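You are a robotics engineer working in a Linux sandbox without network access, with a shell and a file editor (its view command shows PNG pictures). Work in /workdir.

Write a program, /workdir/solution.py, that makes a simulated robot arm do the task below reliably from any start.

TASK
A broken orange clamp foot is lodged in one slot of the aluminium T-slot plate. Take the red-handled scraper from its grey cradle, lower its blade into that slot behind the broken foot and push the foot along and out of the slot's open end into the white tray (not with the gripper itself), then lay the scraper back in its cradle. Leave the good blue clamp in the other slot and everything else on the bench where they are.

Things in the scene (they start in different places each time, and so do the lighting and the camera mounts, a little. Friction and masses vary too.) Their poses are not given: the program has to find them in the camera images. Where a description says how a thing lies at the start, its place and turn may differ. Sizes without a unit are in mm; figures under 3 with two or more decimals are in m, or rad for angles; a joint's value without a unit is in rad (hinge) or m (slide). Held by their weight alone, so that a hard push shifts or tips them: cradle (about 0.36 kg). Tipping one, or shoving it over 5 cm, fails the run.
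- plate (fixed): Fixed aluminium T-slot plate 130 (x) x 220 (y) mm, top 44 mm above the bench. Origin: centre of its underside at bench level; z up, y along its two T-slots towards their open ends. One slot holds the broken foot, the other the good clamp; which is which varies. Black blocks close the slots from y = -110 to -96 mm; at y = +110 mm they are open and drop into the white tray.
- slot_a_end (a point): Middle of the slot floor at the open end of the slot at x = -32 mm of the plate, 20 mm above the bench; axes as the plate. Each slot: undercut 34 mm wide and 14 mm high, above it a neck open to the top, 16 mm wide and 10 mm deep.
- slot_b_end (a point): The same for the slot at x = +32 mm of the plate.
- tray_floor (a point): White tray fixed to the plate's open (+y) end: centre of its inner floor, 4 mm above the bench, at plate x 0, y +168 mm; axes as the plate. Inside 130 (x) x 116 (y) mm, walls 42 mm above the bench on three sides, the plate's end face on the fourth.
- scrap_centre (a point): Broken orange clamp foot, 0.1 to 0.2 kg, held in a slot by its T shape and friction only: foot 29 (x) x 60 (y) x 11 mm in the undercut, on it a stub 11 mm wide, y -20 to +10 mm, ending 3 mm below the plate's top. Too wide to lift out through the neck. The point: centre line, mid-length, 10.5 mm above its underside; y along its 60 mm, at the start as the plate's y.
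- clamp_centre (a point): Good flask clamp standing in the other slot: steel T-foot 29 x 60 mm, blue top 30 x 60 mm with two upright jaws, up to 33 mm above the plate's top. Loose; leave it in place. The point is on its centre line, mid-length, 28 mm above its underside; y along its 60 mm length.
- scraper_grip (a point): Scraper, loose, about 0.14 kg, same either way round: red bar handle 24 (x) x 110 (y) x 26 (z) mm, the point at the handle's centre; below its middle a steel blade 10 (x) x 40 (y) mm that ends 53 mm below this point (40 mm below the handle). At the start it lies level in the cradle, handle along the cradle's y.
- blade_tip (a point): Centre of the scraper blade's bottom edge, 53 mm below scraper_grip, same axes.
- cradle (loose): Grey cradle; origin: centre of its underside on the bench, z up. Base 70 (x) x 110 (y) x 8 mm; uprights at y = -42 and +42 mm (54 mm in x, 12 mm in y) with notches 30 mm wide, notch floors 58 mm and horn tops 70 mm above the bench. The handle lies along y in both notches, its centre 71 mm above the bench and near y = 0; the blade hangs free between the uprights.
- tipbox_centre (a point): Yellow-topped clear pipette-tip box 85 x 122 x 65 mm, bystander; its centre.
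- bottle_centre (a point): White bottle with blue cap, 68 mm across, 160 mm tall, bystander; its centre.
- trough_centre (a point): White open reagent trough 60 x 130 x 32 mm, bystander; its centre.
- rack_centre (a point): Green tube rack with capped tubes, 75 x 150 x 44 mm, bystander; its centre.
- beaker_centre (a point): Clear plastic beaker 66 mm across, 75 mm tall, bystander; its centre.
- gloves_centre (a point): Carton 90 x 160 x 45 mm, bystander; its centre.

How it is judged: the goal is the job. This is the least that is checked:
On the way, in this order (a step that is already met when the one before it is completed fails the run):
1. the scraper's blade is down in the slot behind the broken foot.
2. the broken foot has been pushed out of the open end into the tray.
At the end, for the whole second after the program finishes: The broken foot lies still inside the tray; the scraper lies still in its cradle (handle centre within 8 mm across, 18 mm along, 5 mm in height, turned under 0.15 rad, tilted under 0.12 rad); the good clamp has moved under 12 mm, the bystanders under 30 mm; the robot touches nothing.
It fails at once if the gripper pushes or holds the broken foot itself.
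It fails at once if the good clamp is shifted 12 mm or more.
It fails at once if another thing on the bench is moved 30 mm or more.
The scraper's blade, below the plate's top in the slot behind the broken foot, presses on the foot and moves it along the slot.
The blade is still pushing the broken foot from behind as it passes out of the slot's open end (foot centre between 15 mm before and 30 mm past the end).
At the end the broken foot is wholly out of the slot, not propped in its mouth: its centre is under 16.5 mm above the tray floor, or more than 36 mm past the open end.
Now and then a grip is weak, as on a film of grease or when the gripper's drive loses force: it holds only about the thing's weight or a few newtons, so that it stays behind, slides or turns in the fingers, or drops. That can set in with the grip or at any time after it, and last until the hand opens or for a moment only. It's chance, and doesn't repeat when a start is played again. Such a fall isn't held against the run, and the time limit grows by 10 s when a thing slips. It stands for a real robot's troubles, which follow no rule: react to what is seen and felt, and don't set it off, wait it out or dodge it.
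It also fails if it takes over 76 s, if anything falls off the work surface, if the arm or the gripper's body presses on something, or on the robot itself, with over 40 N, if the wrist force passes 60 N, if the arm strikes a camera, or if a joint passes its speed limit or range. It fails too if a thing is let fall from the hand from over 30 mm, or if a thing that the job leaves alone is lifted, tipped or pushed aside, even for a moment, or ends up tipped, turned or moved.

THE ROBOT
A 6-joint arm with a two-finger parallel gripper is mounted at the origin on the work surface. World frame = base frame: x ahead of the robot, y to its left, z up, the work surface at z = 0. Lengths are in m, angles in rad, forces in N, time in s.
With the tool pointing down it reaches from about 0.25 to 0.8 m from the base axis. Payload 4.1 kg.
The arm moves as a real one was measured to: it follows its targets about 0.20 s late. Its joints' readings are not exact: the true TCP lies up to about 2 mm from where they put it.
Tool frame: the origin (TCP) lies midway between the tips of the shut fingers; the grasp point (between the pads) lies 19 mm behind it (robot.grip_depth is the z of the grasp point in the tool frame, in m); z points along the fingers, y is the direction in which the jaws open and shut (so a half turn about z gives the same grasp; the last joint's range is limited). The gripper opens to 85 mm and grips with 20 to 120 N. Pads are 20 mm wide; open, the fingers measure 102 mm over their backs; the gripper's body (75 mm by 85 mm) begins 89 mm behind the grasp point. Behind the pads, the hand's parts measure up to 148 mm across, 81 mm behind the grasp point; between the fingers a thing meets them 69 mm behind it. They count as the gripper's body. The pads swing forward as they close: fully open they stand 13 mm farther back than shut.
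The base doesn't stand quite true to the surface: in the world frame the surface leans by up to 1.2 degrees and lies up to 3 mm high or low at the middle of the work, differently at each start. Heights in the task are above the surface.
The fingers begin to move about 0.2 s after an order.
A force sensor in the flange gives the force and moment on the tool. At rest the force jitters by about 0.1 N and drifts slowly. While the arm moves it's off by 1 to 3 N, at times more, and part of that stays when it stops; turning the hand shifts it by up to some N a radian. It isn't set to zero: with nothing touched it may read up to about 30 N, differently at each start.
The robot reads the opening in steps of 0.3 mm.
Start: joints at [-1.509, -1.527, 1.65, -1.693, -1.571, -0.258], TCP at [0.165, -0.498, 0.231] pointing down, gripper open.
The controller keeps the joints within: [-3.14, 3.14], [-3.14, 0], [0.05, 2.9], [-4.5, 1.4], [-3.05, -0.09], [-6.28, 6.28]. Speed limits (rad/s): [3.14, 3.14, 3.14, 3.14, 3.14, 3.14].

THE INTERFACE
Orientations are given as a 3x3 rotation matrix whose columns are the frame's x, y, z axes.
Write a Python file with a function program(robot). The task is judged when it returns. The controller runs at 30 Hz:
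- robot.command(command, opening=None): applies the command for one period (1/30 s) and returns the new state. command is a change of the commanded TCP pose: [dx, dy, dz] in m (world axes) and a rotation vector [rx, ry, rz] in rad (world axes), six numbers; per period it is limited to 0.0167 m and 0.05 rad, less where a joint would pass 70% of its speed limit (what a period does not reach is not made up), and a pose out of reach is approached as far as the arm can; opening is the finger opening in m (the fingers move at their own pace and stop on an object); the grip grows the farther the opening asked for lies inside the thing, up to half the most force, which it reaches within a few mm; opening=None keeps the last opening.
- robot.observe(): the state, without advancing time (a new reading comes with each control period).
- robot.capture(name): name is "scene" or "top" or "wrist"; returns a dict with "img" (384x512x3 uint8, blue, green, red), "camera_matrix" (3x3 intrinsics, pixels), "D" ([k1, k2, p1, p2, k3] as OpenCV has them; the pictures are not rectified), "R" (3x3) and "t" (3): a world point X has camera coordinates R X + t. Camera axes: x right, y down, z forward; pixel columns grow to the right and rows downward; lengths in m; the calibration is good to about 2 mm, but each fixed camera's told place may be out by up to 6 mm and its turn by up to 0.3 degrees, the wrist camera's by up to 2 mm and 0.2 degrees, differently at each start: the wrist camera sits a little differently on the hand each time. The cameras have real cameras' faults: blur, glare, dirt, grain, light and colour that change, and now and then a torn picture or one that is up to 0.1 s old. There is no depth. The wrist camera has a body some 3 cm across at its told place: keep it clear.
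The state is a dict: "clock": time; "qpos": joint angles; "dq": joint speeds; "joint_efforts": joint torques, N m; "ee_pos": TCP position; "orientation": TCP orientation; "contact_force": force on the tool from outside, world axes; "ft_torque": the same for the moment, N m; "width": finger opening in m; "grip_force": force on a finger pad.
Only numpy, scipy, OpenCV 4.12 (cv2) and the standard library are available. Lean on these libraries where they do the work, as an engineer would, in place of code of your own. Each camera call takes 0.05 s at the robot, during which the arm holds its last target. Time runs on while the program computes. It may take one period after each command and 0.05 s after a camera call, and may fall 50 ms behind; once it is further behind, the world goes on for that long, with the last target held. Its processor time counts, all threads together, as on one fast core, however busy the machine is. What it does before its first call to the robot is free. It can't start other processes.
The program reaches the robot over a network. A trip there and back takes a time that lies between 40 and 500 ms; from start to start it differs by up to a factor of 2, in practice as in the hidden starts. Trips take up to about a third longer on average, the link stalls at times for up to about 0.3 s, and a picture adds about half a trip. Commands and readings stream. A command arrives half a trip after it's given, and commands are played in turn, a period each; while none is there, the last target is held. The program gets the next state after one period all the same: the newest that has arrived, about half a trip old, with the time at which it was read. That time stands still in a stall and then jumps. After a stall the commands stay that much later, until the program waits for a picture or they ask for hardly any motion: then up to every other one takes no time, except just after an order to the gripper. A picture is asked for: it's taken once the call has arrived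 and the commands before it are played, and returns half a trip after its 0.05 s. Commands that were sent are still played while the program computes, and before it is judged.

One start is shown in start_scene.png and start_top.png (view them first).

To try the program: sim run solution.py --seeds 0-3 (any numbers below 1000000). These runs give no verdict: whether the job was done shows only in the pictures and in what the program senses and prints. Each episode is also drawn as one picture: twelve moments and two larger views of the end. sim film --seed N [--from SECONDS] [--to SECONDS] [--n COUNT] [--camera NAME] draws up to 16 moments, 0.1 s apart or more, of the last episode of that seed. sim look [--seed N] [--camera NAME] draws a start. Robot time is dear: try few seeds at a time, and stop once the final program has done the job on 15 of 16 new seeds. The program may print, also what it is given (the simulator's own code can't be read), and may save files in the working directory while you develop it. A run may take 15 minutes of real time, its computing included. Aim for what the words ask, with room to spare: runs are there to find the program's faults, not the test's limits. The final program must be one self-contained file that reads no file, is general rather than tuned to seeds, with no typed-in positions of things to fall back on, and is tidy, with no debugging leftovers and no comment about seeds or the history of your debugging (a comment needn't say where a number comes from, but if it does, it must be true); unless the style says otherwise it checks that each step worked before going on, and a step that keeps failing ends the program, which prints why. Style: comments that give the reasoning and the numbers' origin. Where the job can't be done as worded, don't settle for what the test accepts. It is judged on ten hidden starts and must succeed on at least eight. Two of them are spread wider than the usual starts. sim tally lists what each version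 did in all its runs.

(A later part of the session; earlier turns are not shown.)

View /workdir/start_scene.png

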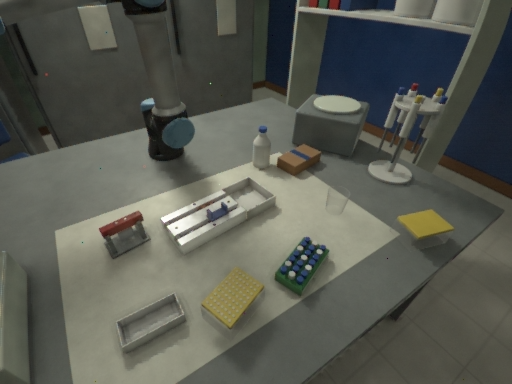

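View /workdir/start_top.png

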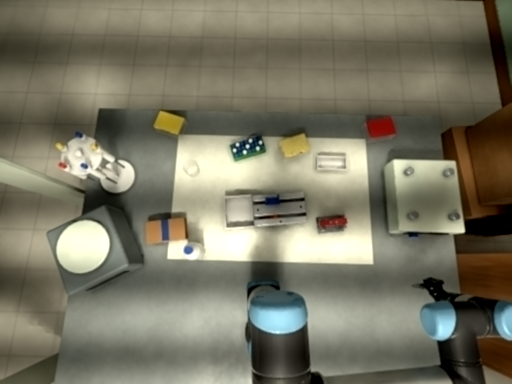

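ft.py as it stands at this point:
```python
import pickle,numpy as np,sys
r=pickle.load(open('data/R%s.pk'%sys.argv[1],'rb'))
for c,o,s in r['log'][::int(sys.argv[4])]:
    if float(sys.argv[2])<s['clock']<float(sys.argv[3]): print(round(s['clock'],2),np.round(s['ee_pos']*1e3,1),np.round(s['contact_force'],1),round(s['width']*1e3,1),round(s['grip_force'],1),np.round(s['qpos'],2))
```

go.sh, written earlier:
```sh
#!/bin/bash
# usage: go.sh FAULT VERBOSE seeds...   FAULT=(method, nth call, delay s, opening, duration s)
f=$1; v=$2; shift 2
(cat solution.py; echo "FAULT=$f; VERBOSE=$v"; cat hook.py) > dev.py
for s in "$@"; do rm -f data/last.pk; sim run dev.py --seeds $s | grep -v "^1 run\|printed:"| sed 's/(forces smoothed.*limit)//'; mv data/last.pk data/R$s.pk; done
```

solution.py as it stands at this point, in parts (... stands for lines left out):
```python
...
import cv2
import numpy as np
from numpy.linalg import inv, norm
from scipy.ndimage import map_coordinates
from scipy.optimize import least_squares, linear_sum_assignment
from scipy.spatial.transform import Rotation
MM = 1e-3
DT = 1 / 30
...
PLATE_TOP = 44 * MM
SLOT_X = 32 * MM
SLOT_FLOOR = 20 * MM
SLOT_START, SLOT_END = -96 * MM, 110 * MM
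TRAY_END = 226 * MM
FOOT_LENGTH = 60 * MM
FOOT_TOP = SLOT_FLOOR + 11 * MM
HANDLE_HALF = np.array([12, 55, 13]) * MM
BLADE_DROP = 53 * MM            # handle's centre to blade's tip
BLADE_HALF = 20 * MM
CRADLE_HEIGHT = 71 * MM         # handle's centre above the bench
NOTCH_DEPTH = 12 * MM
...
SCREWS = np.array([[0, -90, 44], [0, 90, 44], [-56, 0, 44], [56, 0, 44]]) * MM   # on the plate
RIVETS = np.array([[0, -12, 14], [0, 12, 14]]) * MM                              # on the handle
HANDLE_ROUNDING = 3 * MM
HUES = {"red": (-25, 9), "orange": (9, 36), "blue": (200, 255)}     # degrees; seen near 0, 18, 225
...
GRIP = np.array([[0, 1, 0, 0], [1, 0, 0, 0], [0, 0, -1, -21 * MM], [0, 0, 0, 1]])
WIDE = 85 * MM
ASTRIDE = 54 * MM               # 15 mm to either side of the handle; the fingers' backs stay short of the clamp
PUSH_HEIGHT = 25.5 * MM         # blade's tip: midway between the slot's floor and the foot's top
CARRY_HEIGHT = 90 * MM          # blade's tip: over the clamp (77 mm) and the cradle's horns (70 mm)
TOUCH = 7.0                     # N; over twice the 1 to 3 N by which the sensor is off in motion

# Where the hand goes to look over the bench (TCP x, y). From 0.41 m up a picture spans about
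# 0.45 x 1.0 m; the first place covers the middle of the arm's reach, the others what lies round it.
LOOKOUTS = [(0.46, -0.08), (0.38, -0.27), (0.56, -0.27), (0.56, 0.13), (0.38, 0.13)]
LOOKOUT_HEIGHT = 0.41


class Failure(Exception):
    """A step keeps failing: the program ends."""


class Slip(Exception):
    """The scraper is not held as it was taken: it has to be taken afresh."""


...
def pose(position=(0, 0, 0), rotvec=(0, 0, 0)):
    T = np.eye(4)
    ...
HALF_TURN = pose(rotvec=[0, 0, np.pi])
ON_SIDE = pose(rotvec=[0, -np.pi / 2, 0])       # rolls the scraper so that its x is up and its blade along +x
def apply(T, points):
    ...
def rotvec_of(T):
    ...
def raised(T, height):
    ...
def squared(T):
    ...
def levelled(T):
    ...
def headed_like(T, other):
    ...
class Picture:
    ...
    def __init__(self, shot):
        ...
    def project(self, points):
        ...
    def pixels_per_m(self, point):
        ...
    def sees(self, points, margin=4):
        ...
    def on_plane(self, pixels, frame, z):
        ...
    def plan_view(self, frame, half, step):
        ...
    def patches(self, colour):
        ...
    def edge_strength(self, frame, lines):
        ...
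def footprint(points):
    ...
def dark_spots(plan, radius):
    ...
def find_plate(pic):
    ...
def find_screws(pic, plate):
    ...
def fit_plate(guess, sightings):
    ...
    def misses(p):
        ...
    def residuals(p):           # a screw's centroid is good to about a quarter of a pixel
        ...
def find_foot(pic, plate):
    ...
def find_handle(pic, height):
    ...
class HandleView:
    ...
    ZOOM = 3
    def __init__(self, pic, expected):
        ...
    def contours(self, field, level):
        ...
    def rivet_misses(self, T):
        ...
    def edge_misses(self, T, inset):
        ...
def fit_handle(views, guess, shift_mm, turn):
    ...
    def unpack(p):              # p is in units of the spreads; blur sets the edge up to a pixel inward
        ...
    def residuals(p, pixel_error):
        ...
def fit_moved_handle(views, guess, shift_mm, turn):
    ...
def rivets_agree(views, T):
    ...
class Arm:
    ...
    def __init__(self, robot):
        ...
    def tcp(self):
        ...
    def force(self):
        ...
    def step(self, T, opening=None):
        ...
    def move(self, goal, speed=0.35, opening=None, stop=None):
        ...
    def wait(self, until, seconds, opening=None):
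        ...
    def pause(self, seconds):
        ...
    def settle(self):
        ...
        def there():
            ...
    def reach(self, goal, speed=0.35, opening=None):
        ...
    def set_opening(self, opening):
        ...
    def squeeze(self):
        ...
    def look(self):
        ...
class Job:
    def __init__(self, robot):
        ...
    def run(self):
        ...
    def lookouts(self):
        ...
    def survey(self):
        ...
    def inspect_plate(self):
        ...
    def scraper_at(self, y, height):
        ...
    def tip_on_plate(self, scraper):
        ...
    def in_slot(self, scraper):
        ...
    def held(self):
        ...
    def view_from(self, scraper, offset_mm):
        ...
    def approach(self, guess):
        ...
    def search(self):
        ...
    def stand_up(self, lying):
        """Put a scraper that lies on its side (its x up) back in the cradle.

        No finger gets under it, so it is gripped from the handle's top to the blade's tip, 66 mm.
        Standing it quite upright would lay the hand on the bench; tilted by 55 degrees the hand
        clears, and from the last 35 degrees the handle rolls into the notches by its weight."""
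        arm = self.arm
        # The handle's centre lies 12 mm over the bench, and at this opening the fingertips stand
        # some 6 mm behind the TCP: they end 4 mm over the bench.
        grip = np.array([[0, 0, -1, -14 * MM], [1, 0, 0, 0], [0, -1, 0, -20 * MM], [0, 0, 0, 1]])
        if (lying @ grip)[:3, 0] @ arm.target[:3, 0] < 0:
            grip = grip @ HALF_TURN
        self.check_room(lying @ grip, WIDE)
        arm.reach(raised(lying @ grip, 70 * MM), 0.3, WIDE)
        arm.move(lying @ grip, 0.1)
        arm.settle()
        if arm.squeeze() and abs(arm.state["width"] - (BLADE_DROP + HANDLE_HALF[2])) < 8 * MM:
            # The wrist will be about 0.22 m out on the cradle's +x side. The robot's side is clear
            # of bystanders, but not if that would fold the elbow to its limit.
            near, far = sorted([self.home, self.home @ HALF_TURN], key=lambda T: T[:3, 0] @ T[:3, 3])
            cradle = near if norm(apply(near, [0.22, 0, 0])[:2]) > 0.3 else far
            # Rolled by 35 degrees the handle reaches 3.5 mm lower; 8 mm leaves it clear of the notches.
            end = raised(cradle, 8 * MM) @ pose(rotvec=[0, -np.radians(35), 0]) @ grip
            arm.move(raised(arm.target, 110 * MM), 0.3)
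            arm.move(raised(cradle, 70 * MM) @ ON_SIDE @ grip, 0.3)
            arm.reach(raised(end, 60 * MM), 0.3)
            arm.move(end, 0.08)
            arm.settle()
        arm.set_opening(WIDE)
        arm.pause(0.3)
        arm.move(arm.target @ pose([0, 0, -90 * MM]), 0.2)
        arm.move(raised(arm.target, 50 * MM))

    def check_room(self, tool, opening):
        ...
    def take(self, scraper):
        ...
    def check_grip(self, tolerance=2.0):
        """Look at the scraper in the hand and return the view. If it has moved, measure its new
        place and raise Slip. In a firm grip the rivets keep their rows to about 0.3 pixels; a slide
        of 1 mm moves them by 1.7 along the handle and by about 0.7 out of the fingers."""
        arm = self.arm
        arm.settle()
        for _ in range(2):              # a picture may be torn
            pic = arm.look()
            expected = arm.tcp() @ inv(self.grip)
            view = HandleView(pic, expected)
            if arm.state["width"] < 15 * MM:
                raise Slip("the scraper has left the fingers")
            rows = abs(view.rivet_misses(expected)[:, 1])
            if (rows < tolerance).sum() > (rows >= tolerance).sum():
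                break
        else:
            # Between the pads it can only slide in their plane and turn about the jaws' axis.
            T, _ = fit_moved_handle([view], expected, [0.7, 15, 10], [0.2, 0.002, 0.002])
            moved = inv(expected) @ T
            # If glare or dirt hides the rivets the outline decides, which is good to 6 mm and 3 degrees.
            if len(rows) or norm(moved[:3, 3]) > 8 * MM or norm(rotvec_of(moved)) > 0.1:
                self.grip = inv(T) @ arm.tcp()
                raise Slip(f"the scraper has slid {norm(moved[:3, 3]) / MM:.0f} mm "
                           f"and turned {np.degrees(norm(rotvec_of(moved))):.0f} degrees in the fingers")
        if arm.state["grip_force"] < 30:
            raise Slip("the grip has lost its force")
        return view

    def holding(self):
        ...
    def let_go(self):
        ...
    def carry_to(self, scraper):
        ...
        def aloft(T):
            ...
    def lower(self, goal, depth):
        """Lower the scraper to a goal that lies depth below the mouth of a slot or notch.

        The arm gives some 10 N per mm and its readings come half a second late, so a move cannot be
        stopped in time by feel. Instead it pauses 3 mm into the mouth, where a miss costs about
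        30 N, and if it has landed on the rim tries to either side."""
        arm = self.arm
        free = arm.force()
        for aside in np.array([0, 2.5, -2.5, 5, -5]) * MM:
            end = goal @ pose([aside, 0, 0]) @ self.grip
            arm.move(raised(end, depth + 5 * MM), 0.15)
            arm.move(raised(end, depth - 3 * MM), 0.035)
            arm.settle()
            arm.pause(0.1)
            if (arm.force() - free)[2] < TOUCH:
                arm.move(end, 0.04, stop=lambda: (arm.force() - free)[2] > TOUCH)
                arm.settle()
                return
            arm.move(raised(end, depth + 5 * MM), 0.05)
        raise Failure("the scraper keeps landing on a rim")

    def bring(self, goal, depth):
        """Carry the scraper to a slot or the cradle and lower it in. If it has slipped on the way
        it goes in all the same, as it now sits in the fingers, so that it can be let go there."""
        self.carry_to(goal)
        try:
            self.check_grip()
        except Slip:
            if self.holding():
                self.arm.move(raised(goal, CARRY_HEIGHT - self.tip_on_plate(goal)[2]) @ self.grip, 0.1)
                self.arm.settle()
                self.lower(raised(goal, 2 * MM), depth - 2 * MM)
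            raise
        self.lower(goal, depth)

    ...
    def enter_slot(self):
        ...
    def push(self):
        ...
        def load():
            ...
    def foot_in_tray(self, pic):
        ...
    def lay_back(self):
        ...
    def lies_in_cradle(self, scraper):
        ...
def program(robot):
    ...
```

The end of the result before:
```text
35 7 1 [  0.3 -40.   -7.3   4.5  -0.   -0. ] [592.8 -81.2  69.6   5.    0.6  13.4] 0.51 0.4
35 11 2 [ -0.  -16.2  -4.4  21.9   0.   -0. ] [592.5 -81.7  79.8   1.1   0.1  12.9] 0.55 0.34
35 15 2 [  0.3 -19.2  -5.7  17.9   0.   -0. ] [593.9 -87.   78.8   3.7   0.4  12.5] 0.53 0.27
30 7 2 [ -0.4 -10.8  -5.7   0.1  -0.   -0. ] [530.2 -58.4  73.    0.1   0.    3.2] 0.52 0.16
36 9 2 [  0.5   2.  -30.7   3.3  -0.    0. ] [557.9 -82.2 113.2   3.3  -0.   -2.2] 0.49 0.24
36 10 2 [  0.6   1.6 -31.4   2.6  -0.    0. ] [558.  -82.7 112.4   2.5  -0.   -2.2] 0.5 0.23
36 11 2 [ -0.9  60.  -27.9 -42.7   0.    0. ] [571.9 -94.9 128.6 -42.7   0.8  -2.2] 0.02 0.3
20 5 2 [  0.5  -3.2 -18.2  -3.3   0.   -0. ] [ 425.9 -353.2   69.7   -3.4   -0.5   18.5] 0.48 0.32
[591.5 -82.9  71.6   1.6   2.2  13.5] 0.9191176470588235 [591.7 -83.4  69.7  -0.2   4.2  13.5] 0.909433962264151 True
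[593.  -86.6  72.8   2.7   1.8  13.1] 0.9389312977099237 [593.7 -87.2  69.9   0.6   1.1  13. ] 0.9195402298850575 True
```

```bash
cd /workdir; python3 - <<'E'
s=open('solution.py').read()
def rep(a,b):
    global s
    assert s.count(a)==1,a
    s=s.replace(a,b)
rep('''        arm = self.arm
        free = arm.force()
        for aside''','''        arm = self.arm
        # Had it dropped just now it would stand below, and the shut fingers would come down on it.
        # 30 mm short of the goal they are level with its top; a later drop ends between the pads.
        arm.reach(raised(goal @ self.grip, 30 * MM), 0.15)
        if not self.holding():
            raise Slip("the scraper has left the fingers")
        free = arm.force()
        for aside''')
rep('''            arm.move(raised(end, depth + 5 * MM), 0.15)
''','''            arm.move(raised(end, depth + 5 * MM), 0.1)
''')
rep('''                self.arm.move(raised(goal, CARRY_HEIGHT - self.tip_on_plate(goal)[2]) @ self.grip, 0.1)
                self.arm.settle()
''','''                self.arm.move(raised(goal, self.tip_on_plate(self.held())[2] - self.tip_on_plate(goal)[2]) @ self.grip)
''')
rep('''                self.arm.move(raised(goal, self.tip_on_plate(self.held())[2] - self.tip_on_plate(goal)[2]) @ self.grip)
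''','''                self.arm.move(raised(goal, self.held()[2, 3] - goal[2, 3]) @ self.grip, 0.1)
''')
open('solution.py','w').write(s)
E
./go.sh "('lower',1,0.0,0.026,0.25)" 1 38; ./go.sh "('push',1,0.3,0.02403,99)" 1 35;  cp solution.py keep.py; sed -i 's/\[:2\]) > 0.3 else far/[:2]) > 0.9 else far/' solution.py; ./go.sh "('carry_to',2,0.95,0.026,0.6)" 1 37; cp keep.py solution.py
```

```text
seed 38: ran (42.28 s, 0.07 s of it while the program computed)
  peaks : {'wrist_N': 6.12, 'joint_speed': 0.38}
      0.0-2.6 survey [ 452.7 -424.5   71.     0.     0.    -4.6] 
      2.6-5.3 inspect_plate  
      5.3-9.6 approach [ 449.6 -425.4   77.1   -0.4   -0.7   -5.5] 
      9.6-12.6 take  [-0.4 -0.2 -0.  -0.   0.   0.1]
    At 17.0 s the scraper has left the fingers.
      17.0-17.4 let_go [592.  -60.2  76.    0.    0.    4.2] 
      17.4-20.5 approach [592.1 -60.8  75.2  -0.3  -2.5   4.8] 
      20.5-23.3 take  [-0.5  0.   0.  -0.   0.   0. ]
      23.3-24.1 enter_slot  
      24.1-29.8 push  
      29.8-38.4 lay_back  
      38.4-39.4 let_go [ 449.6 -425.4   78.6   -0.4    0.    -5.5] 
      39.4-40.8 lies_in_cradle True 
    Done: the foot lies in the tray and the scraper in its cradle.
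seed 38 drawn, picture: /workdir/pics/film_34_38.png
seed 35: ran (59.97 s, 0.47 s of it while the program computed)
  peaks : {'wrist_N': 6.65, 'joint_speed': 0.4}
      0.0-2.9 survey [ 414.1 -355.8   71.     0.     0.   -25.8] 
      2.9-6.0 inspect_plate  
      6.0-10.4 approach [ 407.7 -363.6   66.1    0.6    0.2  -26.5] 
      10.4-13.6 take  [-0.2 -0.1  0.2 -0.1  0.   0. ]
      13.6-20.1 enter_slot  
    At 22.6 s the scraper has slid 41 mm and turned 4 degrees in the fingers.
      22.6-23.9 let_go [592.8 -81.2  69.4   4.3   0.5  13.4] 
      23.9-27.4 approach [591.6 -83.   70.1   0.8   2.4  13.6] 
      27.4-30.5 take  [-0.3 -0.1  0.  -0.1  0.   0. ]
      30.5-31.4 enter_slot  
    At 33.9 s the scraper has slid 3 mm and turned 1 degrees in the fingers.
      33.9-35.1 let_go [582.2 -37.5  73.9   1.4   0.1  13.4] 
      35.1-38.5 approach [581.3 -39.6  70.5   0.8   2.5  13.5] 
      38.5-41.7 take  [-0.3 -0.   0.2 -0.1  0.   0. ]
      41.7-42.6 enter_slot  
      42.6-46.8 push  
      46.8-55.7 lay_back  
      55.7-56.9 let_go [ 407.7 -363.6   67.6    0.6   -0.1  -26.5] 
      56.9-58.4 lies_in_cradle True 
    Done: the foot lies in the tray and the scraper in its cradle.
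seed 35 drawn, picture: /workdir/pics/film_35_35.png
seed 37: ran (76.48 s, 0.27 s of it while the program computed)
  peaks : {'wrist_N': 24.14, 'joint_speed': 0.55}
      0.0-2.8 survey [ 365.4 -430.1   71.     0.     0.   -12.8] 
      2.8-5.7 inspect_plate  
      5.7-10.2 approach [ 359.7 -430.5   77.2   -0.4   -0.1  -12.1] 
      10.2-13.3 take  [ 0.6 -0.1  0.2 -0.   0.   0. ]
      13.3-20.1 enter_slot  
      20.1-26.1 push  
    At 32.4 s the scraper has left the fingers.
      32.4-32.8 let_go [ 359.7 -430.5   74.8    0.     0.   -12.1] 
      32.8-34.4 lies_in_cradle False 
      34.4-35.4 approach  
      42.1-55.1 stand_up  
      35.4-55.1 search [ 359.7 -430.5   77.2   -0.4    0.   -12.1] 
      55.1-61.3 lies_in_cradle False 
      61.3-63.5 approach [ 359.2 -427.4   81.1   -4.   -28.7  -11.2] 
      63.5-66.7 take  [ 1.  -1.4  0.9 -0.3  0.   0. ]
      66.7-72.3 lay_back  
      72.3-73.4 let_go [ 359.7 -430.5   78.7   -0.4    0.   -12.1] 
      73.4-74.9 lies_in_cradle True 
    Done: the foot lies in the tray and the scraper in its cradle.
seed 37 drawn, picture: /workdir/pics/film_36_37.png
```

```bash
cd /workdir; python3 ft.py 35 30.3 34 6; python3 - <<'E'
from solution import *
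import pickle
r=pickle.load(open('data/R35.pk','rb'))
for c in r['pics'][10:13]:
    T=np.vstack([np.c_[c[2]["orientation"], c[2]["ee_pos"]], [0, 0, 0, 1]]);print(c[2]['clock'],HandleView(Picture(c[1]),T@inv(GRIP)).rivets)
E
sed -n '/^class Arm/,$p' solution.py; awk 'length>120' solution.py
```

```text
30.6 [592.9 -82.3  60.9] [-3.5  4.5 -2.2] 21.6 60.9 [-0.37 -1.23  1.74 -2.07 -1.56 -2.18]
30.81 [592.9 -82.3  61. ] [-3.4  4.4 -2.2] 23.5 9.0 [-0.37 -1.23  1.74 -2.07 -1.56 -2.18]
31.01 [593.  -82.9  60.5] [-3.7  4.3 -2.4] 21.0 66.4 [-0.37 -1.22  1.74 -2.07 -1.56 -2.18]
31.2 [593.8 -86.5  57.8] [-2.2  3.8 -2. ] 21.0 66.5 [-0.38 -1.22  1.74 -2.08 -1.56 -2.18]
31.38 [594.3 -89.1  55.9] [-2.7  4.4 -2.1] 21.0 66.5 [-0.38 -1.22  1.74 -2.09 -1.56 -2.18]
31.58 [594.4 -89.7  55.5] [-2.6  4.7 -2.1] 21.0 66.5 [-0.38 -1.21  1.74 -2.09 -1.56 -2.18]
31.82 [594.4 -89.6  55.4] [-2.3  4.3 -2.4] 21.0 66.5 [-0.38 -1.21  1.74 -2.09 -1.56 -2.18]
32.02 [593.6 -86.4  55.4] [-2.2  3.9 -2.3] 21.0 66.5 [-0.37 -1.22  1.74 -2.09 -1.56 -2.18]
32.21 [591.5 -77.3  55.5] [-3.5  4.5 -0.9] 21.0 66.5 [-0.36 -1.22  1.75 -2.09 -1.56 -2.17]
32.39 [588.7 -65.6  55.7] [-3.2  3.1 -2.2] 21.0 66.5 [-0.34 -1.23  1.77 -2.1  -1.56 -2.15]
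32.58 [585.6 -52.4  55.9] [-2.7  3.5 -2.6] 21.0 66.5 [-0.32 -1.24  1.78 -2.1  -1.56 -2.13]
32.81 [582.9 -41.3  56. ] [-2.8  3.9 -2.4] 21.0 66.5 [-0.31 -1.25  1.79 -2.1  -1.56 -2.11]
32.99 [582.2 -38.4  56. ] [-3.4  3.6 -2.4] 21.0 66.5 [-0.3  -1.25  1.79 -2.11 -1.56 -2.11]
30.5 [array([279.53743721, 269.40199538]), array([280.32425787, 234.89939805])]
33.4 [array([279.06335602, 266.49177299]), array([279.75836204, 232.64091723])]
33.8417 [array([279.0481197 , 266.47864952]), array([279.7755907, 232.6154912])]
class Arm:
    """Smooth moves between absolute poses, on top of the controller's relative commands."""

    def __init__(self, robot):
        self.robot = robot
        self.state = robot.observe()
        self.target = self.tcp()

    def tcp(self):
        return np.vstack([np.c_[self.state["orientation"], self.state["ee_pos"]], [0, 0, 0, 1]])

    def force(self):
        return np.array(self.state["contact_force"])

    def step(self, T, opening=None):
        change = np.r_[T[:3, 3] - self.target[:3, 3], rotvec_of(T @ inv(self.target))]
        self.state, self.target = self.robot.command(change, opening), T

    def move(self, goal, speed=0.35, opening=None, stop=None):
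        """Go straight to a pose on a half cosine that peaks at the given speed, 1.4 rad/s and
        1.5 m/s^2 at most (the controller's limits: 0.5 m/s, 1.5 rad/s), or until stop() is true."""
        start = self.target
        shift, turn = goal[:3, 3] - start[:3, 3], rotvec_of(goal @ inv(start))
        if abs(self.state["qpos"][5] - turn[2]) > 6 and norm(turn) > 0.3:
            turn *= 1 - 2 * np.pi / norm(turn)      # the last joint ends at 6.28: go the other way round
        duration = np.pi * max(norm(shift) / speed / 2, norm(turn) / 1.4 / 2, np.sqrt(norm(shift) / 1.5 / 2))
        for u in 0.5 - 0.5 * np.cos(np.linspace(0, np.pi, int(duration / DT) + 2)[1:]):
            T = pose(rotvec=u * turn) @ start
            T[:3, 3] = start[:3, 3] + u * shift
            self.step(T, opening)
            if stop and stop():
                break

    def wait(self, until, seconds, opening=None):
        for _ in range(round(seconds / DT)):
            self.step(self.target, opening)
            if until():
                return True
        return False

    def pause(self, seconds):
        self.wait(lambda: False, seconds)

    def settle(self):
        """Wait for the readings to reach the target, and tell whether they did. They come 0.2 s,
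        a trip and at times a stall late, so 1.5 s is long enough."""
        def there():
            miss = inv(self.target) @ self.tcp()
            return norm(miss[:3, 3]) < 0.8 * MM and norm(rotvec_of(miss)) < 0.005
        return self.wait(there, 1.5)

    def reach(self, goal, speed=0.35, opening=None):
        """Move through free space and arrive: what the controller clips is made up."""
        for _ in range(3):
            self.move(goal, speed, opening)
            if self.settle():
                return
            self.target = self.tcp()
        raise Failure(f"the arm does not reach {np.round(goal[:3, 3], 3)}")

    def set_opening(self, opening):
        self.wait(lambda: abs(self.state["width"] - opening) < 1.5 * MM, 1.5, opening)

    def squeeze(self):
        """Shut the fingers and tell whether they grip. An order to shut gives the full 60 N, which
        best keeps the scraper from turning between the pads."""
        return self.wait(lambda: self.state["grip_force"] > 45, 1.8, 0.0)

    def look(self):
        pic = Picture(self.robot.capture("wrist"))
        self.step(self.target)
        return pic


# ------------------------------------------------------------------------------------ the job
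class Job:
    def __init__(self, robot):
        self.arm = Arm(robot)
        self.plate = None       # the plate's pose; its xy plane is the bench
        self.slot_x = None      # x on the plate of the foot's slot
        self.entry_y = None     # y on the plate at which the blade goes down
        self.home = None        # the scraper's pose in its cradle
        self.grip = GRIP        # the tool's pose in the scraper's frame, as last measured
        self.foot_out = False

    def run(self):
        scraper = self.survey()
        self.inspect_plate()
        for _ in range(7):
            measured = self.approach(scraper)
            if measured is None:
                scraper = self.search()
            else:
                try:
                    self.take(measured)
                    if not self.foot_out:
                        self.enter_slot()
                        self.push()
                    self.lay_back()
                except Slip as slip:
                    print(f"At {self.arm.state['clock']:.1f} s {slip}.")
                scraper = self.let_go()
            if self.foot_out and self.lies_in_cradle(scraper):
                return
        raise Failure("the scraper keeps slipping or does not settle in its cradle")

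    # -------- where things are
    def lookouts(self):
        for x, y in LOOKOUTS:
            self.arm.reach(pose([x, y, LOOKOUT_HEIGHT], [np.pi, 0, 0]), 0.45, WIDE)
            yield self.arm.look()

    def survey(self):
        """Find the plate and the scraper roughly, from high up. Returns the scraper's pose."""
        scraper = None
        for pic in self.lookouts():
            if self.plate is None:
                plate = find_plate(pic)
                foot = None if plate is None else find_foot(pic, plate)
                if foot:
                    self.plate, self.slot_x = plate, np.copysign(SLOT_X, foot[0])
            if scraper is None:
                scraper = find_handle(pic, CRADLE_HEIGHT)
            if self.plate is not None and scraper is not None:
                return headed_like(scraper, self.plate)
        raise Failure("the plate with the foot is not to be seen" if self.plate is None
                      else "the scraper is not to be seen")

    def inspect_plate(self):
        """Measure the plate from close by, and choose where the blade goes down."""
        # The camera sits 82 mm ahead of the TCP and 15 mm to its left. From the clamp's side of
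        # the plate the clamp's jaws do not hide the screw beside them.
        sightings = []
        for dx, y in ((0, -60), (15, -45), (-15, -75), (0, -90)):
            spot = [15 * MM - 0.6 * self.slot_x + dx * MM, y * MM, 165 * MM]
            self.arm.reach(levelled(self.plate @ pose(spot)) @ GRIP, 0.4)
            pic = self.arm.look()
            sightings.append((pic, find_screws(pic, self.plate)))
            if sum(len(screws) for _, screws in sightings) < 4:
                continue
            plate, misses = fit_plate(self.plate, sightings)
            foot = find_foot(pic, plate)
            if (misses < 0.6).sum() >= 4 and foot and abs(foot[0] - self.slot_x) < 6 * MM:
                break
        else:
            raise Failure("the plate's screws and the foot cannot be measured")
        self.plate = plate
        # Shadow can hide either end of the foot: believe the one that puts its rear farther back.
        rear = min(foot[1], foot[2] - FOOT_LENGTH)
        room = rear - SLOT_START - 2 * BLADE_HALF
        if room < 4 * MM:
            raise Failure("there is no room for the blade behind the foot")
        self.entry_y = rear - BLADE_HALF - min(room / 2, 12 * MM)

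    def scraper_at(self, y, height):
        """Pose of the upright scraper with its blade's tip at y and height over the foot's slot."""
        return squared(self.plate @ pose([self.slot_x, y, height])) @ pose([0, 0, BLADE_DROP])

    def tip_on_plate(self, scraper):
        return apply(inv(self.plate) @ scraper, [0, 0, -BLADE_DROP])

    def in_slot(self, scraper):
        x, y, z = self.tip_on_plate(scraper)
        return abs(x - self.slot_x) < 16 * MM and SLOT_START < y < SLOT_END + 5 * MM and z < PLATE_TOP - 2 * MM

    def held(self):
        return self.arm.target @ inv(self.grip)

    def view_from(self, scraper, offset_mm):
        """Look at the scraper with the hand offset from where it would grip it, were it level."""
        self.arm.reach(levelled(scraper) @ pose(np.array(offset_mm) * MM) @ GRIP, 0.4, ASTRIDE)
        return HandleView(self.arm.look(), scraper)

    def approach(self, guess):
        """Measure the scraper from two places, so that its rivets are triangulated, and end with
        the fingers over it. Returns its pose, or None if it is not upright near the guess."""
        # At the start it lies as level as the bench; after a slip it may be pitched or rolled.
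        first = self.home is None
        fit, turn = (fit_handle, [0.012, 0.012, 0.3]) if first else (fit_moved_handle, [0.15, 0.1, 0.3])
        for aside, back in ((15, -70), (5, -50)):       # another angle gets round glare and dirt
            views = [self.view_from(guess, [aside, back, 75])]
            T, explained = fit(views, guess, [20, 20, 8], turn)
            if not first and not len(views[0].edge):
                break
            if explained > 0.4 and (views[0].rivets or first):
                views.append(self.view_from(T, [0, 0, 55]))
                T, explained = fit_handle(views, T, [20, 20, 20], turn)
                if (explained > 0.55 and rivets_agree(views, T)) or (first and explained > 0.7):
                    if first:
                        self.home = squared(T)
                    return T
        if first:
            raise Failure("the scraper in its cradle cannot be measured")
        return None

    def search(self):
        """Find the fallen scraper, stand it up if need be, and return its rough pose."""
        for pic in self.lookouts():
            guess = find_handle(pic, PLATE_TOP)
            if guess is not None:
                break
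        else:
            raise Failure("the fallen scraper is not to be seen")
        guess = headed_like(guess, self.plate)
        # Its height is unknown now. Two views from either side, 120 mm apart, give it.
        pics = [self.view_from(guess, [aside, -70, 140]).pic for aside in (-45, 75)]
        pairs = [[find_handle(pic, height) for pic in pics] for height in np.arange(10, 111, 10) * MM]
        pairs = [(a, b) for a, b in pairs if a is not None and b is not None]
        if not pairs:
            raise Failure("the fallen scraper cannot be measured")
        guess = headed_like(min(pairs, key=lambda pair: norm(pair[0][:3, 3] - pair[1][:3, 3]))[0], guess)
        views = [HandleView(pic, guess) for pic in pics]
        T, _ = fit_handle(views, guess, [15, 15, 15], [0.2, 0.2, 0.1])
        if rivets_agree(views, T) and T[2, 2] > np.cos(np.radians(45)):
            return T

        # No rivets on top: it lies on its side. The blade's outline shows which way it points.
        rims = np.array([[(20, -20), (51, -20)], [(20, 20), (51, 20)], [(53, -18), (53, 18)]]) * MM
        T, _ = fit_handle(views, squared(T) @ ON_SIDE, [10, 10, 10], [0.1, 0.1, 0.1])
        level = squared(T)
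        ways = [level, level @ HALF_TURN]
        blade = [sum(pic.edge_strength(way, rims) or 0 for pic in pics) for way in ways]
        if max(blade) < 1.5 * min(blade):
            raise Failure("the fallen scraper's blade is not to be seen")
        self.stand_up(ways[np.argmax(blade)] @ ON_SIDE)
        return self.home

    def stand_up(self, lying):
        """Put a scraper that lies on its side (its x up) back in the cradle.

        No finger gets under it, so it is gripped from the handle's top to the blade's tip, 66 mm.
        Standing it quite upright would lay the hand on the bench; tilted by 55 degrees the hand
        clears, and from the last 35 degrees the handle rolls into the notches by its weight."""
        arm = self.arm
        # The handle's centre lies 12 mm over the bench, and at this opening the fingertips stand
        # some 6 mm behind the TCP: they end 4 mm over the bench.
        grip = np.array([[0, 0, -1, -14 * MM], [1, 0, 0, 0], [0, -1, 0, -20 * MM], [0, 0, 0, 1]])
        if (lying @ grip)[:3, 0] @ arm.target[:3, 0] < 0:
            grip = grip @ HALF_TURN
        self.check_room(lying @ grip, WIDE)
        arm.reach(raised(lying @ grip, 70 * MM), 0.3, WIDE)
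        arm.move(lying @ grip, 0.1)
        arm.settle()
        if arm.squeeze() and abs(arm.state["width"] - (BLADE_DROP + HANDLE_HALF[2])) < 8 * MM:
            # The wrist will be about 0.22 m out on the cradle's +x side. The robot's side is clear
            # of bystanders, but not if that would fold the elbow to its limit.
            near, far = sorted([self.home, self.home @ HALF_TURN], key=lambda T: T[:3, 0] @ T[:3, 3])
            cradle = near if norm(apply(near, [0.22, 0, 0])[:2]) > 0.3 else far
            # Rolled by 35 degrees the handle reaches 3.5 mm lower; 8 mm leaves it clear of the notches.
            end = raised(cradle, 8 * MM) @ pose(rotvec=[0, -np.radians(35), 0]) @ grip
            arm.move(raised(arm.target, 110 * MM), 0.3)
            arm.move(raised(cradle, 70 * MM) @ ON_SIDE @ grip, 0.3)
            arm.reach(raised(end, 60 * MM), 0.3)
            arm.move(end, 0.08)
            arm.settle()
        arm.set_opening(WIDE)
        arm.pause(0.3)
        arm.move(arm.target @ pose([0, 0, -90 * MM]), 0.2)
        arm.move(raised(arm.target, 50 * MM))

    def check_room(self, tool, opening):
        """Stop rather than bring a finger down on the plate, the tray or the cradle."""
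        tips = apply(tool, [(x, side * (opening / 2 + y), -6 * MM)      # pads 20 mm wide, fingers 8.5 mm thick
                            for side in (-1, 1) for x in (-10 * MM, 10 * MM) for y in (0, 8.5 * MM)])
        x, y, z = apply(inv(self.plate), tips).T
        on_plate = (abs(x) < 67 * MM) & (y > -SLOT_END) & (y < TRAY_END) & (z < PLATE_TOP - 2 * MM)
        x, y, z = abs(apply(inv(self.home), tips)).T
        on_cradle = (x < 27 * MM) & (abs(y - 42 * MM) < 6 * MM) & (tips[:, 2] < self.home[2, 3])
        if on_plate.any() or on_cradle.any():
            raise Failure("the fallen scraper lies where the fingers have no room")

    # -------- holding the scraper
    def take(self, scraper):
        arm, grasp = self.arm, squared(scraper)
        self.check_room(grasp @ GRIP, ASTRIDE)
        arm.move(grasp @ pose([0, 0, 45 * MM]) @ GRIP, 0.2)
        arm.move(grasp @ GRIP, 0.15)
        if self.in_slot(scraper):       # if it leans in the slot, a finger stands it up
            grasp = pose(self.plate[:3, 0] * (self.slot_x - (inv(self.plate) @ grasp)[0, 3])) @ grasp
            arm.move(grasp @ GRIP, 0.04)
        arm.settle()
        self.grip = GRIP
        if not arm.squeeze():
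            raise Slip("the grip does not tighten")
        # A first lift no higher than the notches shows whether it comes along, at no risk of a fall.
        arm.move(raised(arm.target, NOTCH_DEPTH), 0.1)
        view = self.check_grip(tolerance=3.5)
        # The pads fix its roll and yaw. What is measured across them is the camera's own offset.
        T, _ = fit_handle([view], arm.tcp() @ inv(GRIP), [3, 1, 0.5], [0.005, 0.002, 0.002])
        self.grip = inv(T) @ arm.tcp()

    def check_grip(self, tolerance=2.0):
        """Look at the scraper in the hand and return the view. If it has moved, measure its new
        place and raise Slip. In a firm grip the rivets keep their rows to about 0.3 pixels; a slide
        of 1 mm moves them by 1.7 along the handle and by about 0.7 out of the fingers."""
        arm = self.arm
        arm.settle()
        for _ in range(2):              # a picture may be torn
            pic = arm.look()
            expected = arm.tcp() @ inv(self.grip)
            view = HandleView(pic, expected)
            if arm.state["width"] < 15 * MM:
                raise Slip("the scraper has left the fingers")
            rows = abs(view.rivet_misses(expected)[:, 1])
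            if (rows < tolerance).sum() > (rows >= tolerance).sum():
                break
        else:
            # Between the pads it can only slide in their plane and turn about the jaws' axis.
            T, _ = fit_moved_handle([view], expected, [0.7, 15, 10], [0.2, 0.002, 0.002])
            moved = inv(expected) @ T
            # If glare or dirt hides the rivets the outline decides, which is good to 6 mm and 3 degrees.
            if len(rows) or norm(moved[:3, 3]) > 8 * MM or norm(rotvec_of(moved)) > 0.1:
                self.grip = inv(T) @ arm.tcp()
                raise Slip(f"the scraper has slid {norm(moved[:3, 3]) / MM:.0f} mm "
                           f"and turned {np.degrees(norm(rotvec_of(moved))):.0f} degrees in the fingers")
        if arm.state["grip_force"] < 30:
            raise Slip("the grip has lost its force")
        return view

    def holding(self):
        return self.arm.state["width"] > 15 * MM

    def let_go(self):
        """Open the hand, lift it clear, and return where the scraper was left."""
        scraper = self.held()
        if self.holding():              # barely open, the pads steady it while it settles
            self.arm.set_opening(29 * MM)
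            self.arm.pause(0.2)
        else:                           # if it fell here, it stands in the slot or, 2 mm lower, in the cradle
            scraper = raised(levelled(scraper), SLOT_FLOOR - self.tip_on_plate(scraper)[2])
        self.arm.move(raised(self.arm.target, 55 * MM), 0.2, ASTRIDE)
        return scraper

    def carry_to(self, scraper):
        """Lift the blade to the carrying height and bring it over the given pose."""
        def aloft(T):
            return raised(T, CARRY_HEIGHT - self.tip_on_plate(T)[2]) @ self.grip
        self.arm.move(aloft(self.held()), 0.2)
        self.arm.reach(aloft(scraper), 0.3)

    def lower(self, goal, depth):
        """Lower the scraper to a goal that lies depth below the mouth of a slot or notch.

        The arm gives some 10 N per mm and its readings come half a second late, so a move cannot be
        stopped in time by feel. Instead it pauses 3 mm into the mouth, where a miss costs about
        30 N, and if it has landed on the rim tries to either side."""
        arm = self.arm
        # Had it dropped just now it would stand below, and the shut fingers would come down on it.
        # 30 mm short of the goal they are level with its top; a later drop ends between the pads.
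        arm.reach(raised(goal @ self.grip, 30 * MM), 0.15)
        if not self.holding():
            raise Slip("the scraper has left the fingers")
        free = arm.force()
        for aside in np.array([0, 2.5, -2.5, 5, -5]) * MM:
            end = goal @ pose([aside, 0, 0]) @ self.grip
            arm.move(raised(end, depth + 5 * MM), 0.1)
            arm.move(raised(end, depth - 3 * MM), 0.035)
            arm.settle()
            arm.pause(0.1)
            if (arm.force() - free)[2] < TOUCH:
                arm.move(end, 0.04, stop=lambda: (arm.force() - free)[2] > TOUCH)
                arm.settle()
                return
            arm.move(raised(end, depth + 5 * MM), 0.05)
        raise Failure("the scraper keeps landing on a rim")

    def bring(self, goal, depth):
        """Carry the scraper to a slot or the cradle and lower it in. If it has slipped on the way
        it goes in all the same, as it now sits in the fingers, so that it can be let go there."""
        self.carry_to(goal)
        try:
            self.check_grip()
        except Slip:
            if self.holding():
                self.arm.move(raised(goal, self.held()[2, 3] - goal[2, 3]) @ self.grip, 0.1)
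                self.lower(raised(goal, 2 * MM), depth - 2 * MM)
            raise
        self.lower(goal, depth)

    # -------- the work
    def enter_slot(self):
        if self.in_slot(self.held()):   # taken afresh there: stand it upright, backing off the foot
            y = max(self.tip_on_plate(self.held())[1] - 8 * MM, SLOT_START + BLADE_HALF + 3 * MM)
            self.arm.move(self.scraper_at(y, PUSH_HEIGHT) @ self.grip, 0.04)
            self.arm.settle()
        else:
            self.bring(self.scraper_at(self.entry_y, PUSH_HEIGHT), PLATE_TOP - PUSH_HEIGHT)

    def push(self):
        """Push in strokes of up to 60 mm, with a look at the grip after each."""
        arm = self.arm
        # The blade's front ends 14 mm past the mouth, so the foot cannot stay propped in it, while
        # its centre is still over the slot's floor, where it could stand if the grip went.
        last = SLOT_END + 14 * MM - BLADE_HALF
        free, jams = arm.force(), 0

        def load():
            return self.plate[:3, :3].T @ (arm.force() - free)

        while jams < 3:
            x, y, z = self.tip_on_plate(self.held())
            y += (last - y) / max(1, np.ceil((last - y) / (60 * MM)))
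            # The foot takes 1 or 2 N; a load of 15 N is a jam.
            arm.move(self.scraper_at(y, z) @ pose([x - self.slot_x, 0, 0]) @ self.grip, 0.08,
                     stop=lambda: norm(load()) > 15)
            view = self.check_grip()
            if norm(load()) > TOUCH:    # rubbing on a wall or the floor: give way by up to 2 mm
                jams += 1
                arm.move(pose(self.plate[:3, :3] @ load() / norm(load()) * 2 * MM) @ arm.target, 0.02)
                arm.settle()
            elif self.tip_on_plate(self.held())[1] > last - MM:
                if self.foot_in_tray(view.pic) or self.foot_in_tray(arm.look()):
                    self.foot_out = True
                    return
                jams, last = jams + 1, last + 6 * MM
        raise Failure("the foot does not come out of the slot")

    def foot_in_tray(self, pic):
        """Lying in the tray, the foot's front is a whole length past the mouth (less 3 mm for blur)."""
        foot = find_foot(pic, self.plate)
        return foot is not None and foot[2] > SLOT_END + FOOT_LENGTH - 3 * MM

    def lay_back(self):
        if self.in_slot(self.held()):
            # Leaving by the way it came in keeps the blade from passing over the good clamp.
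            x, y, _ = self.tip_on_plate(self.held())
            self.arm.move(self.scraper_at(min(y, self.entry_y), FOOT_TOP) @ pose([x - self.slot_x, 0, 0])
                          @ self.grip, 0.15)
            self.check_grip()
        # It is let go 1.5 mm high, so as not to press on the cradle.
        self.bring(raised(self.home, 1.5 * MM), NOTCH_DEPTH - 1.5 * MM)

    def lies_in_cradle(self, scraper):
        """Whether the scraper, left at about this pose, is seen to lie as it did at the start.
        The bounds are some two thirds of the task's. Roll hardly shows from above, but a handle
        rolled onto a horn lies high and off centre."""
        if norm(scraper[:3, 3] - self.home[:3, 3]) > 30 * MM:
            return False
        view = self.view_from(self.home, [15, -70, 75])
        T, explained = fit_handle([view], self.home, [10, 10, 8], [0.1, 0.015, 0.1])
        miss = inv(self.home) @ T
        return (explained > 0.5 and (abs(miss[:3, 3]) < np.array([5.5, 12, 3.5]) * MM).all()
                and (abs(rotvec_of(miss)) < [0.08, 0.08, 0.1]).all())


def program(robot):
    try:
        Job(robot).run()
        print("Done: the foot lies in the tray and the scraper in its cradle.")
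    except Failure as why:
        print(f"Stopped: {why}.")
```

```bash
cd /workdir; python3 - <<'E'
import pickle,cv2,numpy as np
r=pickle.load(open('data/R33.pk','rb'));r2=pickle.load(open('data/R38.pk','rb'));d=pickle.load(open('data/A8.pk','rb'))
f=lambda i:cv2.resize(i,None,fx=1.75,fy=1.75)
cv2.imwrite('m.png',np.vstack([np.hstack([f(r['pics'][k][1]['img']) for k in (0,2)]),np.hstack([f(r['pics'][3][1]['img']),f(r2['pics'][2][1]['img'])])]))
E
```

View /workdir/m.png

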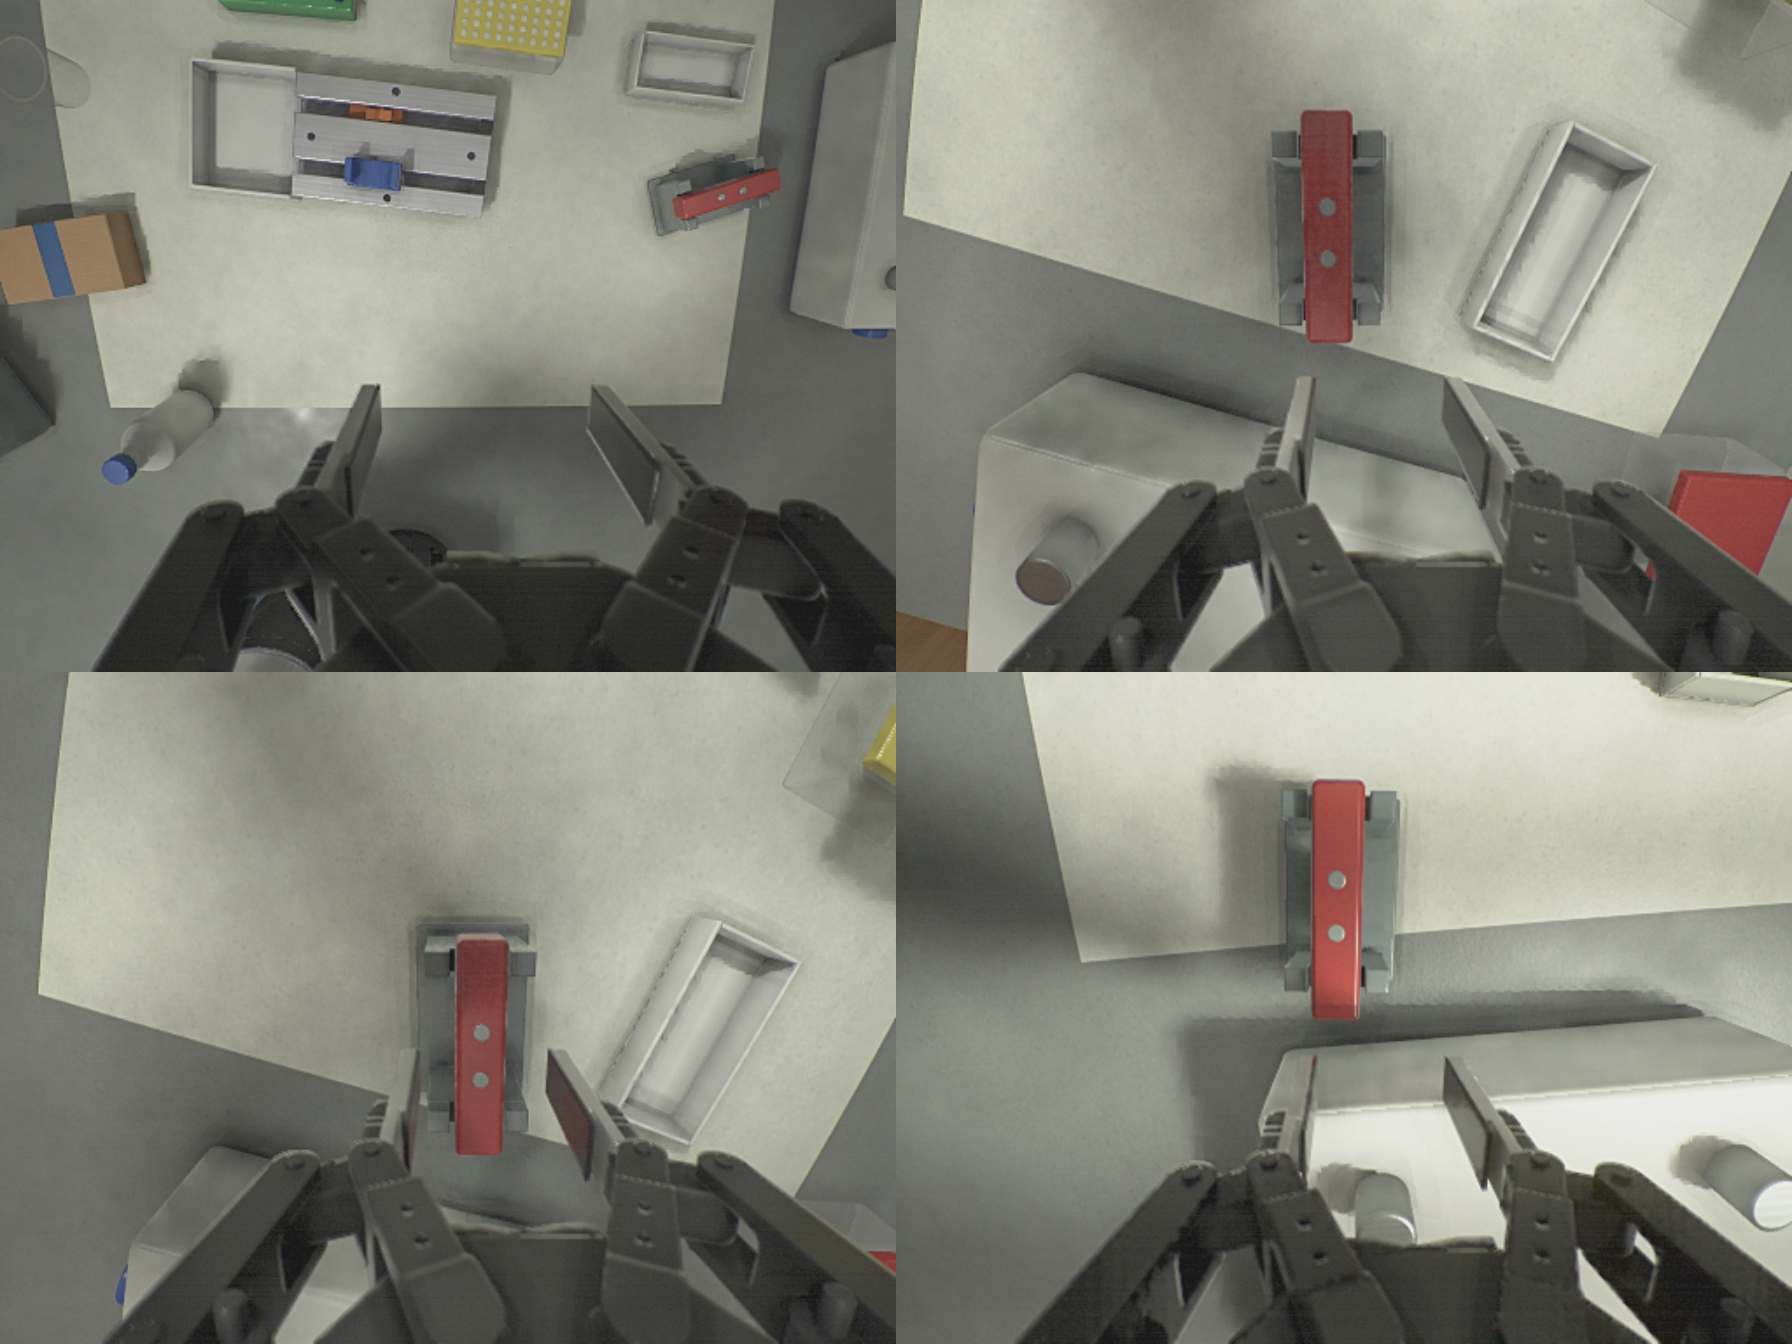

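```bash
cd /workdir; python3 - <<'E'
import pickle,cv2,numpy as np
from solution import *
r=pickle.load(open('data/R33.pk','rb'));C=[r['pics'][k][1] for k in (0,2)];P=[Picture(c) for c in C]
for a,b in (((791,311),(1080-896,372)),((846,327),(985-896,436))):
    u=[cv2.undistortPoints(np.array([[q]],float)/1.75,c['camera_matrix'],c['D'],P=c['camera_matrix'])[0,0] for q,c in zip((a,b),C)]
    X=cv2.triangulatePoints(P[0].P,P[1].P,u[0],u[1]);print((X[:3]/X[3]).ravel())
E
```

```text
[ 0.41207217 -0.51439223  0.01607913]
[ 0.41511629 -0.5110093   0.11051803]
```

```bash
cd /workdir; python3 - <<'E'
s=open('solution.py').read()
def rep(a,b):
    global s
    assert s.count(a)==1,a
    s=s.replace(a,b)
rep('''LOOKOUT_HEIGHT = 0.41
''','''LOOKOUT_HEIGHT = 0.41
# From the grip to where the camera, 82 mm ahead of the TCP and 15 mm to its left, is about over the
# handle (mm). The fingertips stay 0.14 m up, over the 0.11 m appliance that may stand by the cradle.
OVER_HANDLE = np.array([15, -62, 90])
''')
rep('''        for aside, back in ((15, -70), (5, -50)):       # another angle gets round glare and dirt
            views = [self.view_from(guess, [aside, back, 75])]''','''        for shift in ([0, 0, 0], [-12, 15, 0]):         # another angle gets round glare and dirt
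            views = [self.view_from(guess, OVER_HANDLE + shift)]''')
rep("self.view_from(self.home, [15, -70, 75])","self.view_from(self.home, OVER_HANDLE)")
rep('''        # The camera sits 82 mm ahead of the TCP and 15 mm to its left. From the clamp's side of
        # the plate the clamp's jaws do not hide the screw beside them.
''','''        # The camera goes some 0.29 m over the plate, where it sees all four screws, and to the
        # clamp's side of it, so that the clamp's jaws do not hide the screw beside them.
''')
rep('''the handle rolls into the notches by its weight."""''','''the handle rolls into the notches by its weight.
        Should it hang up in them, it is near enough upright to be taken in the usual way."""''')
rep('''            if arm.state["width"] < 15 * MM:
''','''            if not self.holding():
''')
rep('''        raise Failure("the foot does not come out of the slot")''','''        self.lay_back()                 # leave the tool safe before giving up
        self.let_go()
        raise Failure("the foot is not seen to come out of the slot")''')
rep("keep their rows to about 0.3 pixels","keep their rows to within a pixel")
rep('''    def holding(self):
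''','''    def holding(self):
        """The 24 mm handle reads about 21.5 mm between the squeezed pads; empty, they shut."""
''')
rep('''    def take(self, scraper):
''','''    def take(self, scraper):
        """Grip the scraper at its measured pose and measure how it sits in the hand."""
''')
rep('''    def run(self):
''','''    def run(self):
        """Each round starts from a fresh look at the scraper and does what is left of the job."""
''')
rep('''    def held(self):
''','''    def held(self):
        """The pose of the scraper in the hand."""
''')
rep('''    def lookouts(self):
''','''    def lookouts(self):
        """Pictures of the bench from high up, one place after another."""
''')
open('solution.py','w').write(s)
E
python3 -m pyflakes solution.py 2>/dev/null; sim run solution.py --seeds 100-107 | sed 's/(forces smoothed.*limit)//' | grep -v printed
```

```text
seed 100: ran (35.68 s)
  peaks : {'wrist_N': 5.53, 'joint_speed': 0.46}
    Done: the foot lies in the tray and the scraper in its cradle.
seed 101: ran (33.98 s)
  peaks : {'wrist_N': 7.27, 'joint_speed': 0.43}
    Done: the foot lies in the tray and the scraper in its cradle.
seed 102: stopped at 76.00 s: out of time (76.0 s, 2.26 s of it while the program computed)
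  peaks : {'wrist_N': 6.99, 'joint_speed': 0.41}
    At 30.5 s the scraper has slid 7 mm and turned 9 degrees in the fingers.
    At 38.8 s the scraper has slid 9 mm and turned 9 degrees in the fingers.
    At 47.1 s the scraper has slid 70 mm and turned 22 degrees in the fingers.
    At 69.5 s the scraper has slid 8 mm and turned 4 degrees in the fingers.
seed 103: ran (36.14 s)
  peaks : {'wrist_N': 5.16, 'joint_speed': 0.4}
    Done: the foot lies in the tray and the scraper in its cradle.
seed 104: ran (34.94 s)
  peaks : {'wrist_N': 5.95, 'joint_speed': 0.34}
    Done: the foot lies in the tray and the scraper in its cradle.
seed 105: ran (38.52 s)
  peaks : {'wrist_N': 6.46, 'joint_speed': 0.36}
    Done: the foot lies in the tray and the scraper in its cradle.
seed 106: ran (40.74 s)
  peaks : {'wrist_N': 5.7, 'joint_speed': 0.42}
    Done: the foot lies in the tray and the scraper in its cradle.
seed 107: ran (40.05 s)
  peaks : {'wrist_N': 5.71, 'joint_speed': 0.34}
    Done: the foot lies in the tray and the scraper in its cradle.
seed 100 drawn, picture: /workdir/pics/film_44_100.png
seed 101 drawn, picture: /workdir/pics/film_44_101.png
seed 102 drawn, picture: /workdir/pics/film_44_102.png
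seed 103 drawn, picture: /workdir/pics/film_44_103.png
seed 104 drawn, picture: /workdir/pics/film_44_104.png
seed 105 drawn, picture: /workdir/pics/film_44_105.png
seed 106 drawn, picture: /workdir/pics/film_44_106.png
seed 107 drawn, picture: /workdir/pics/film_44_107.png
8 run
```

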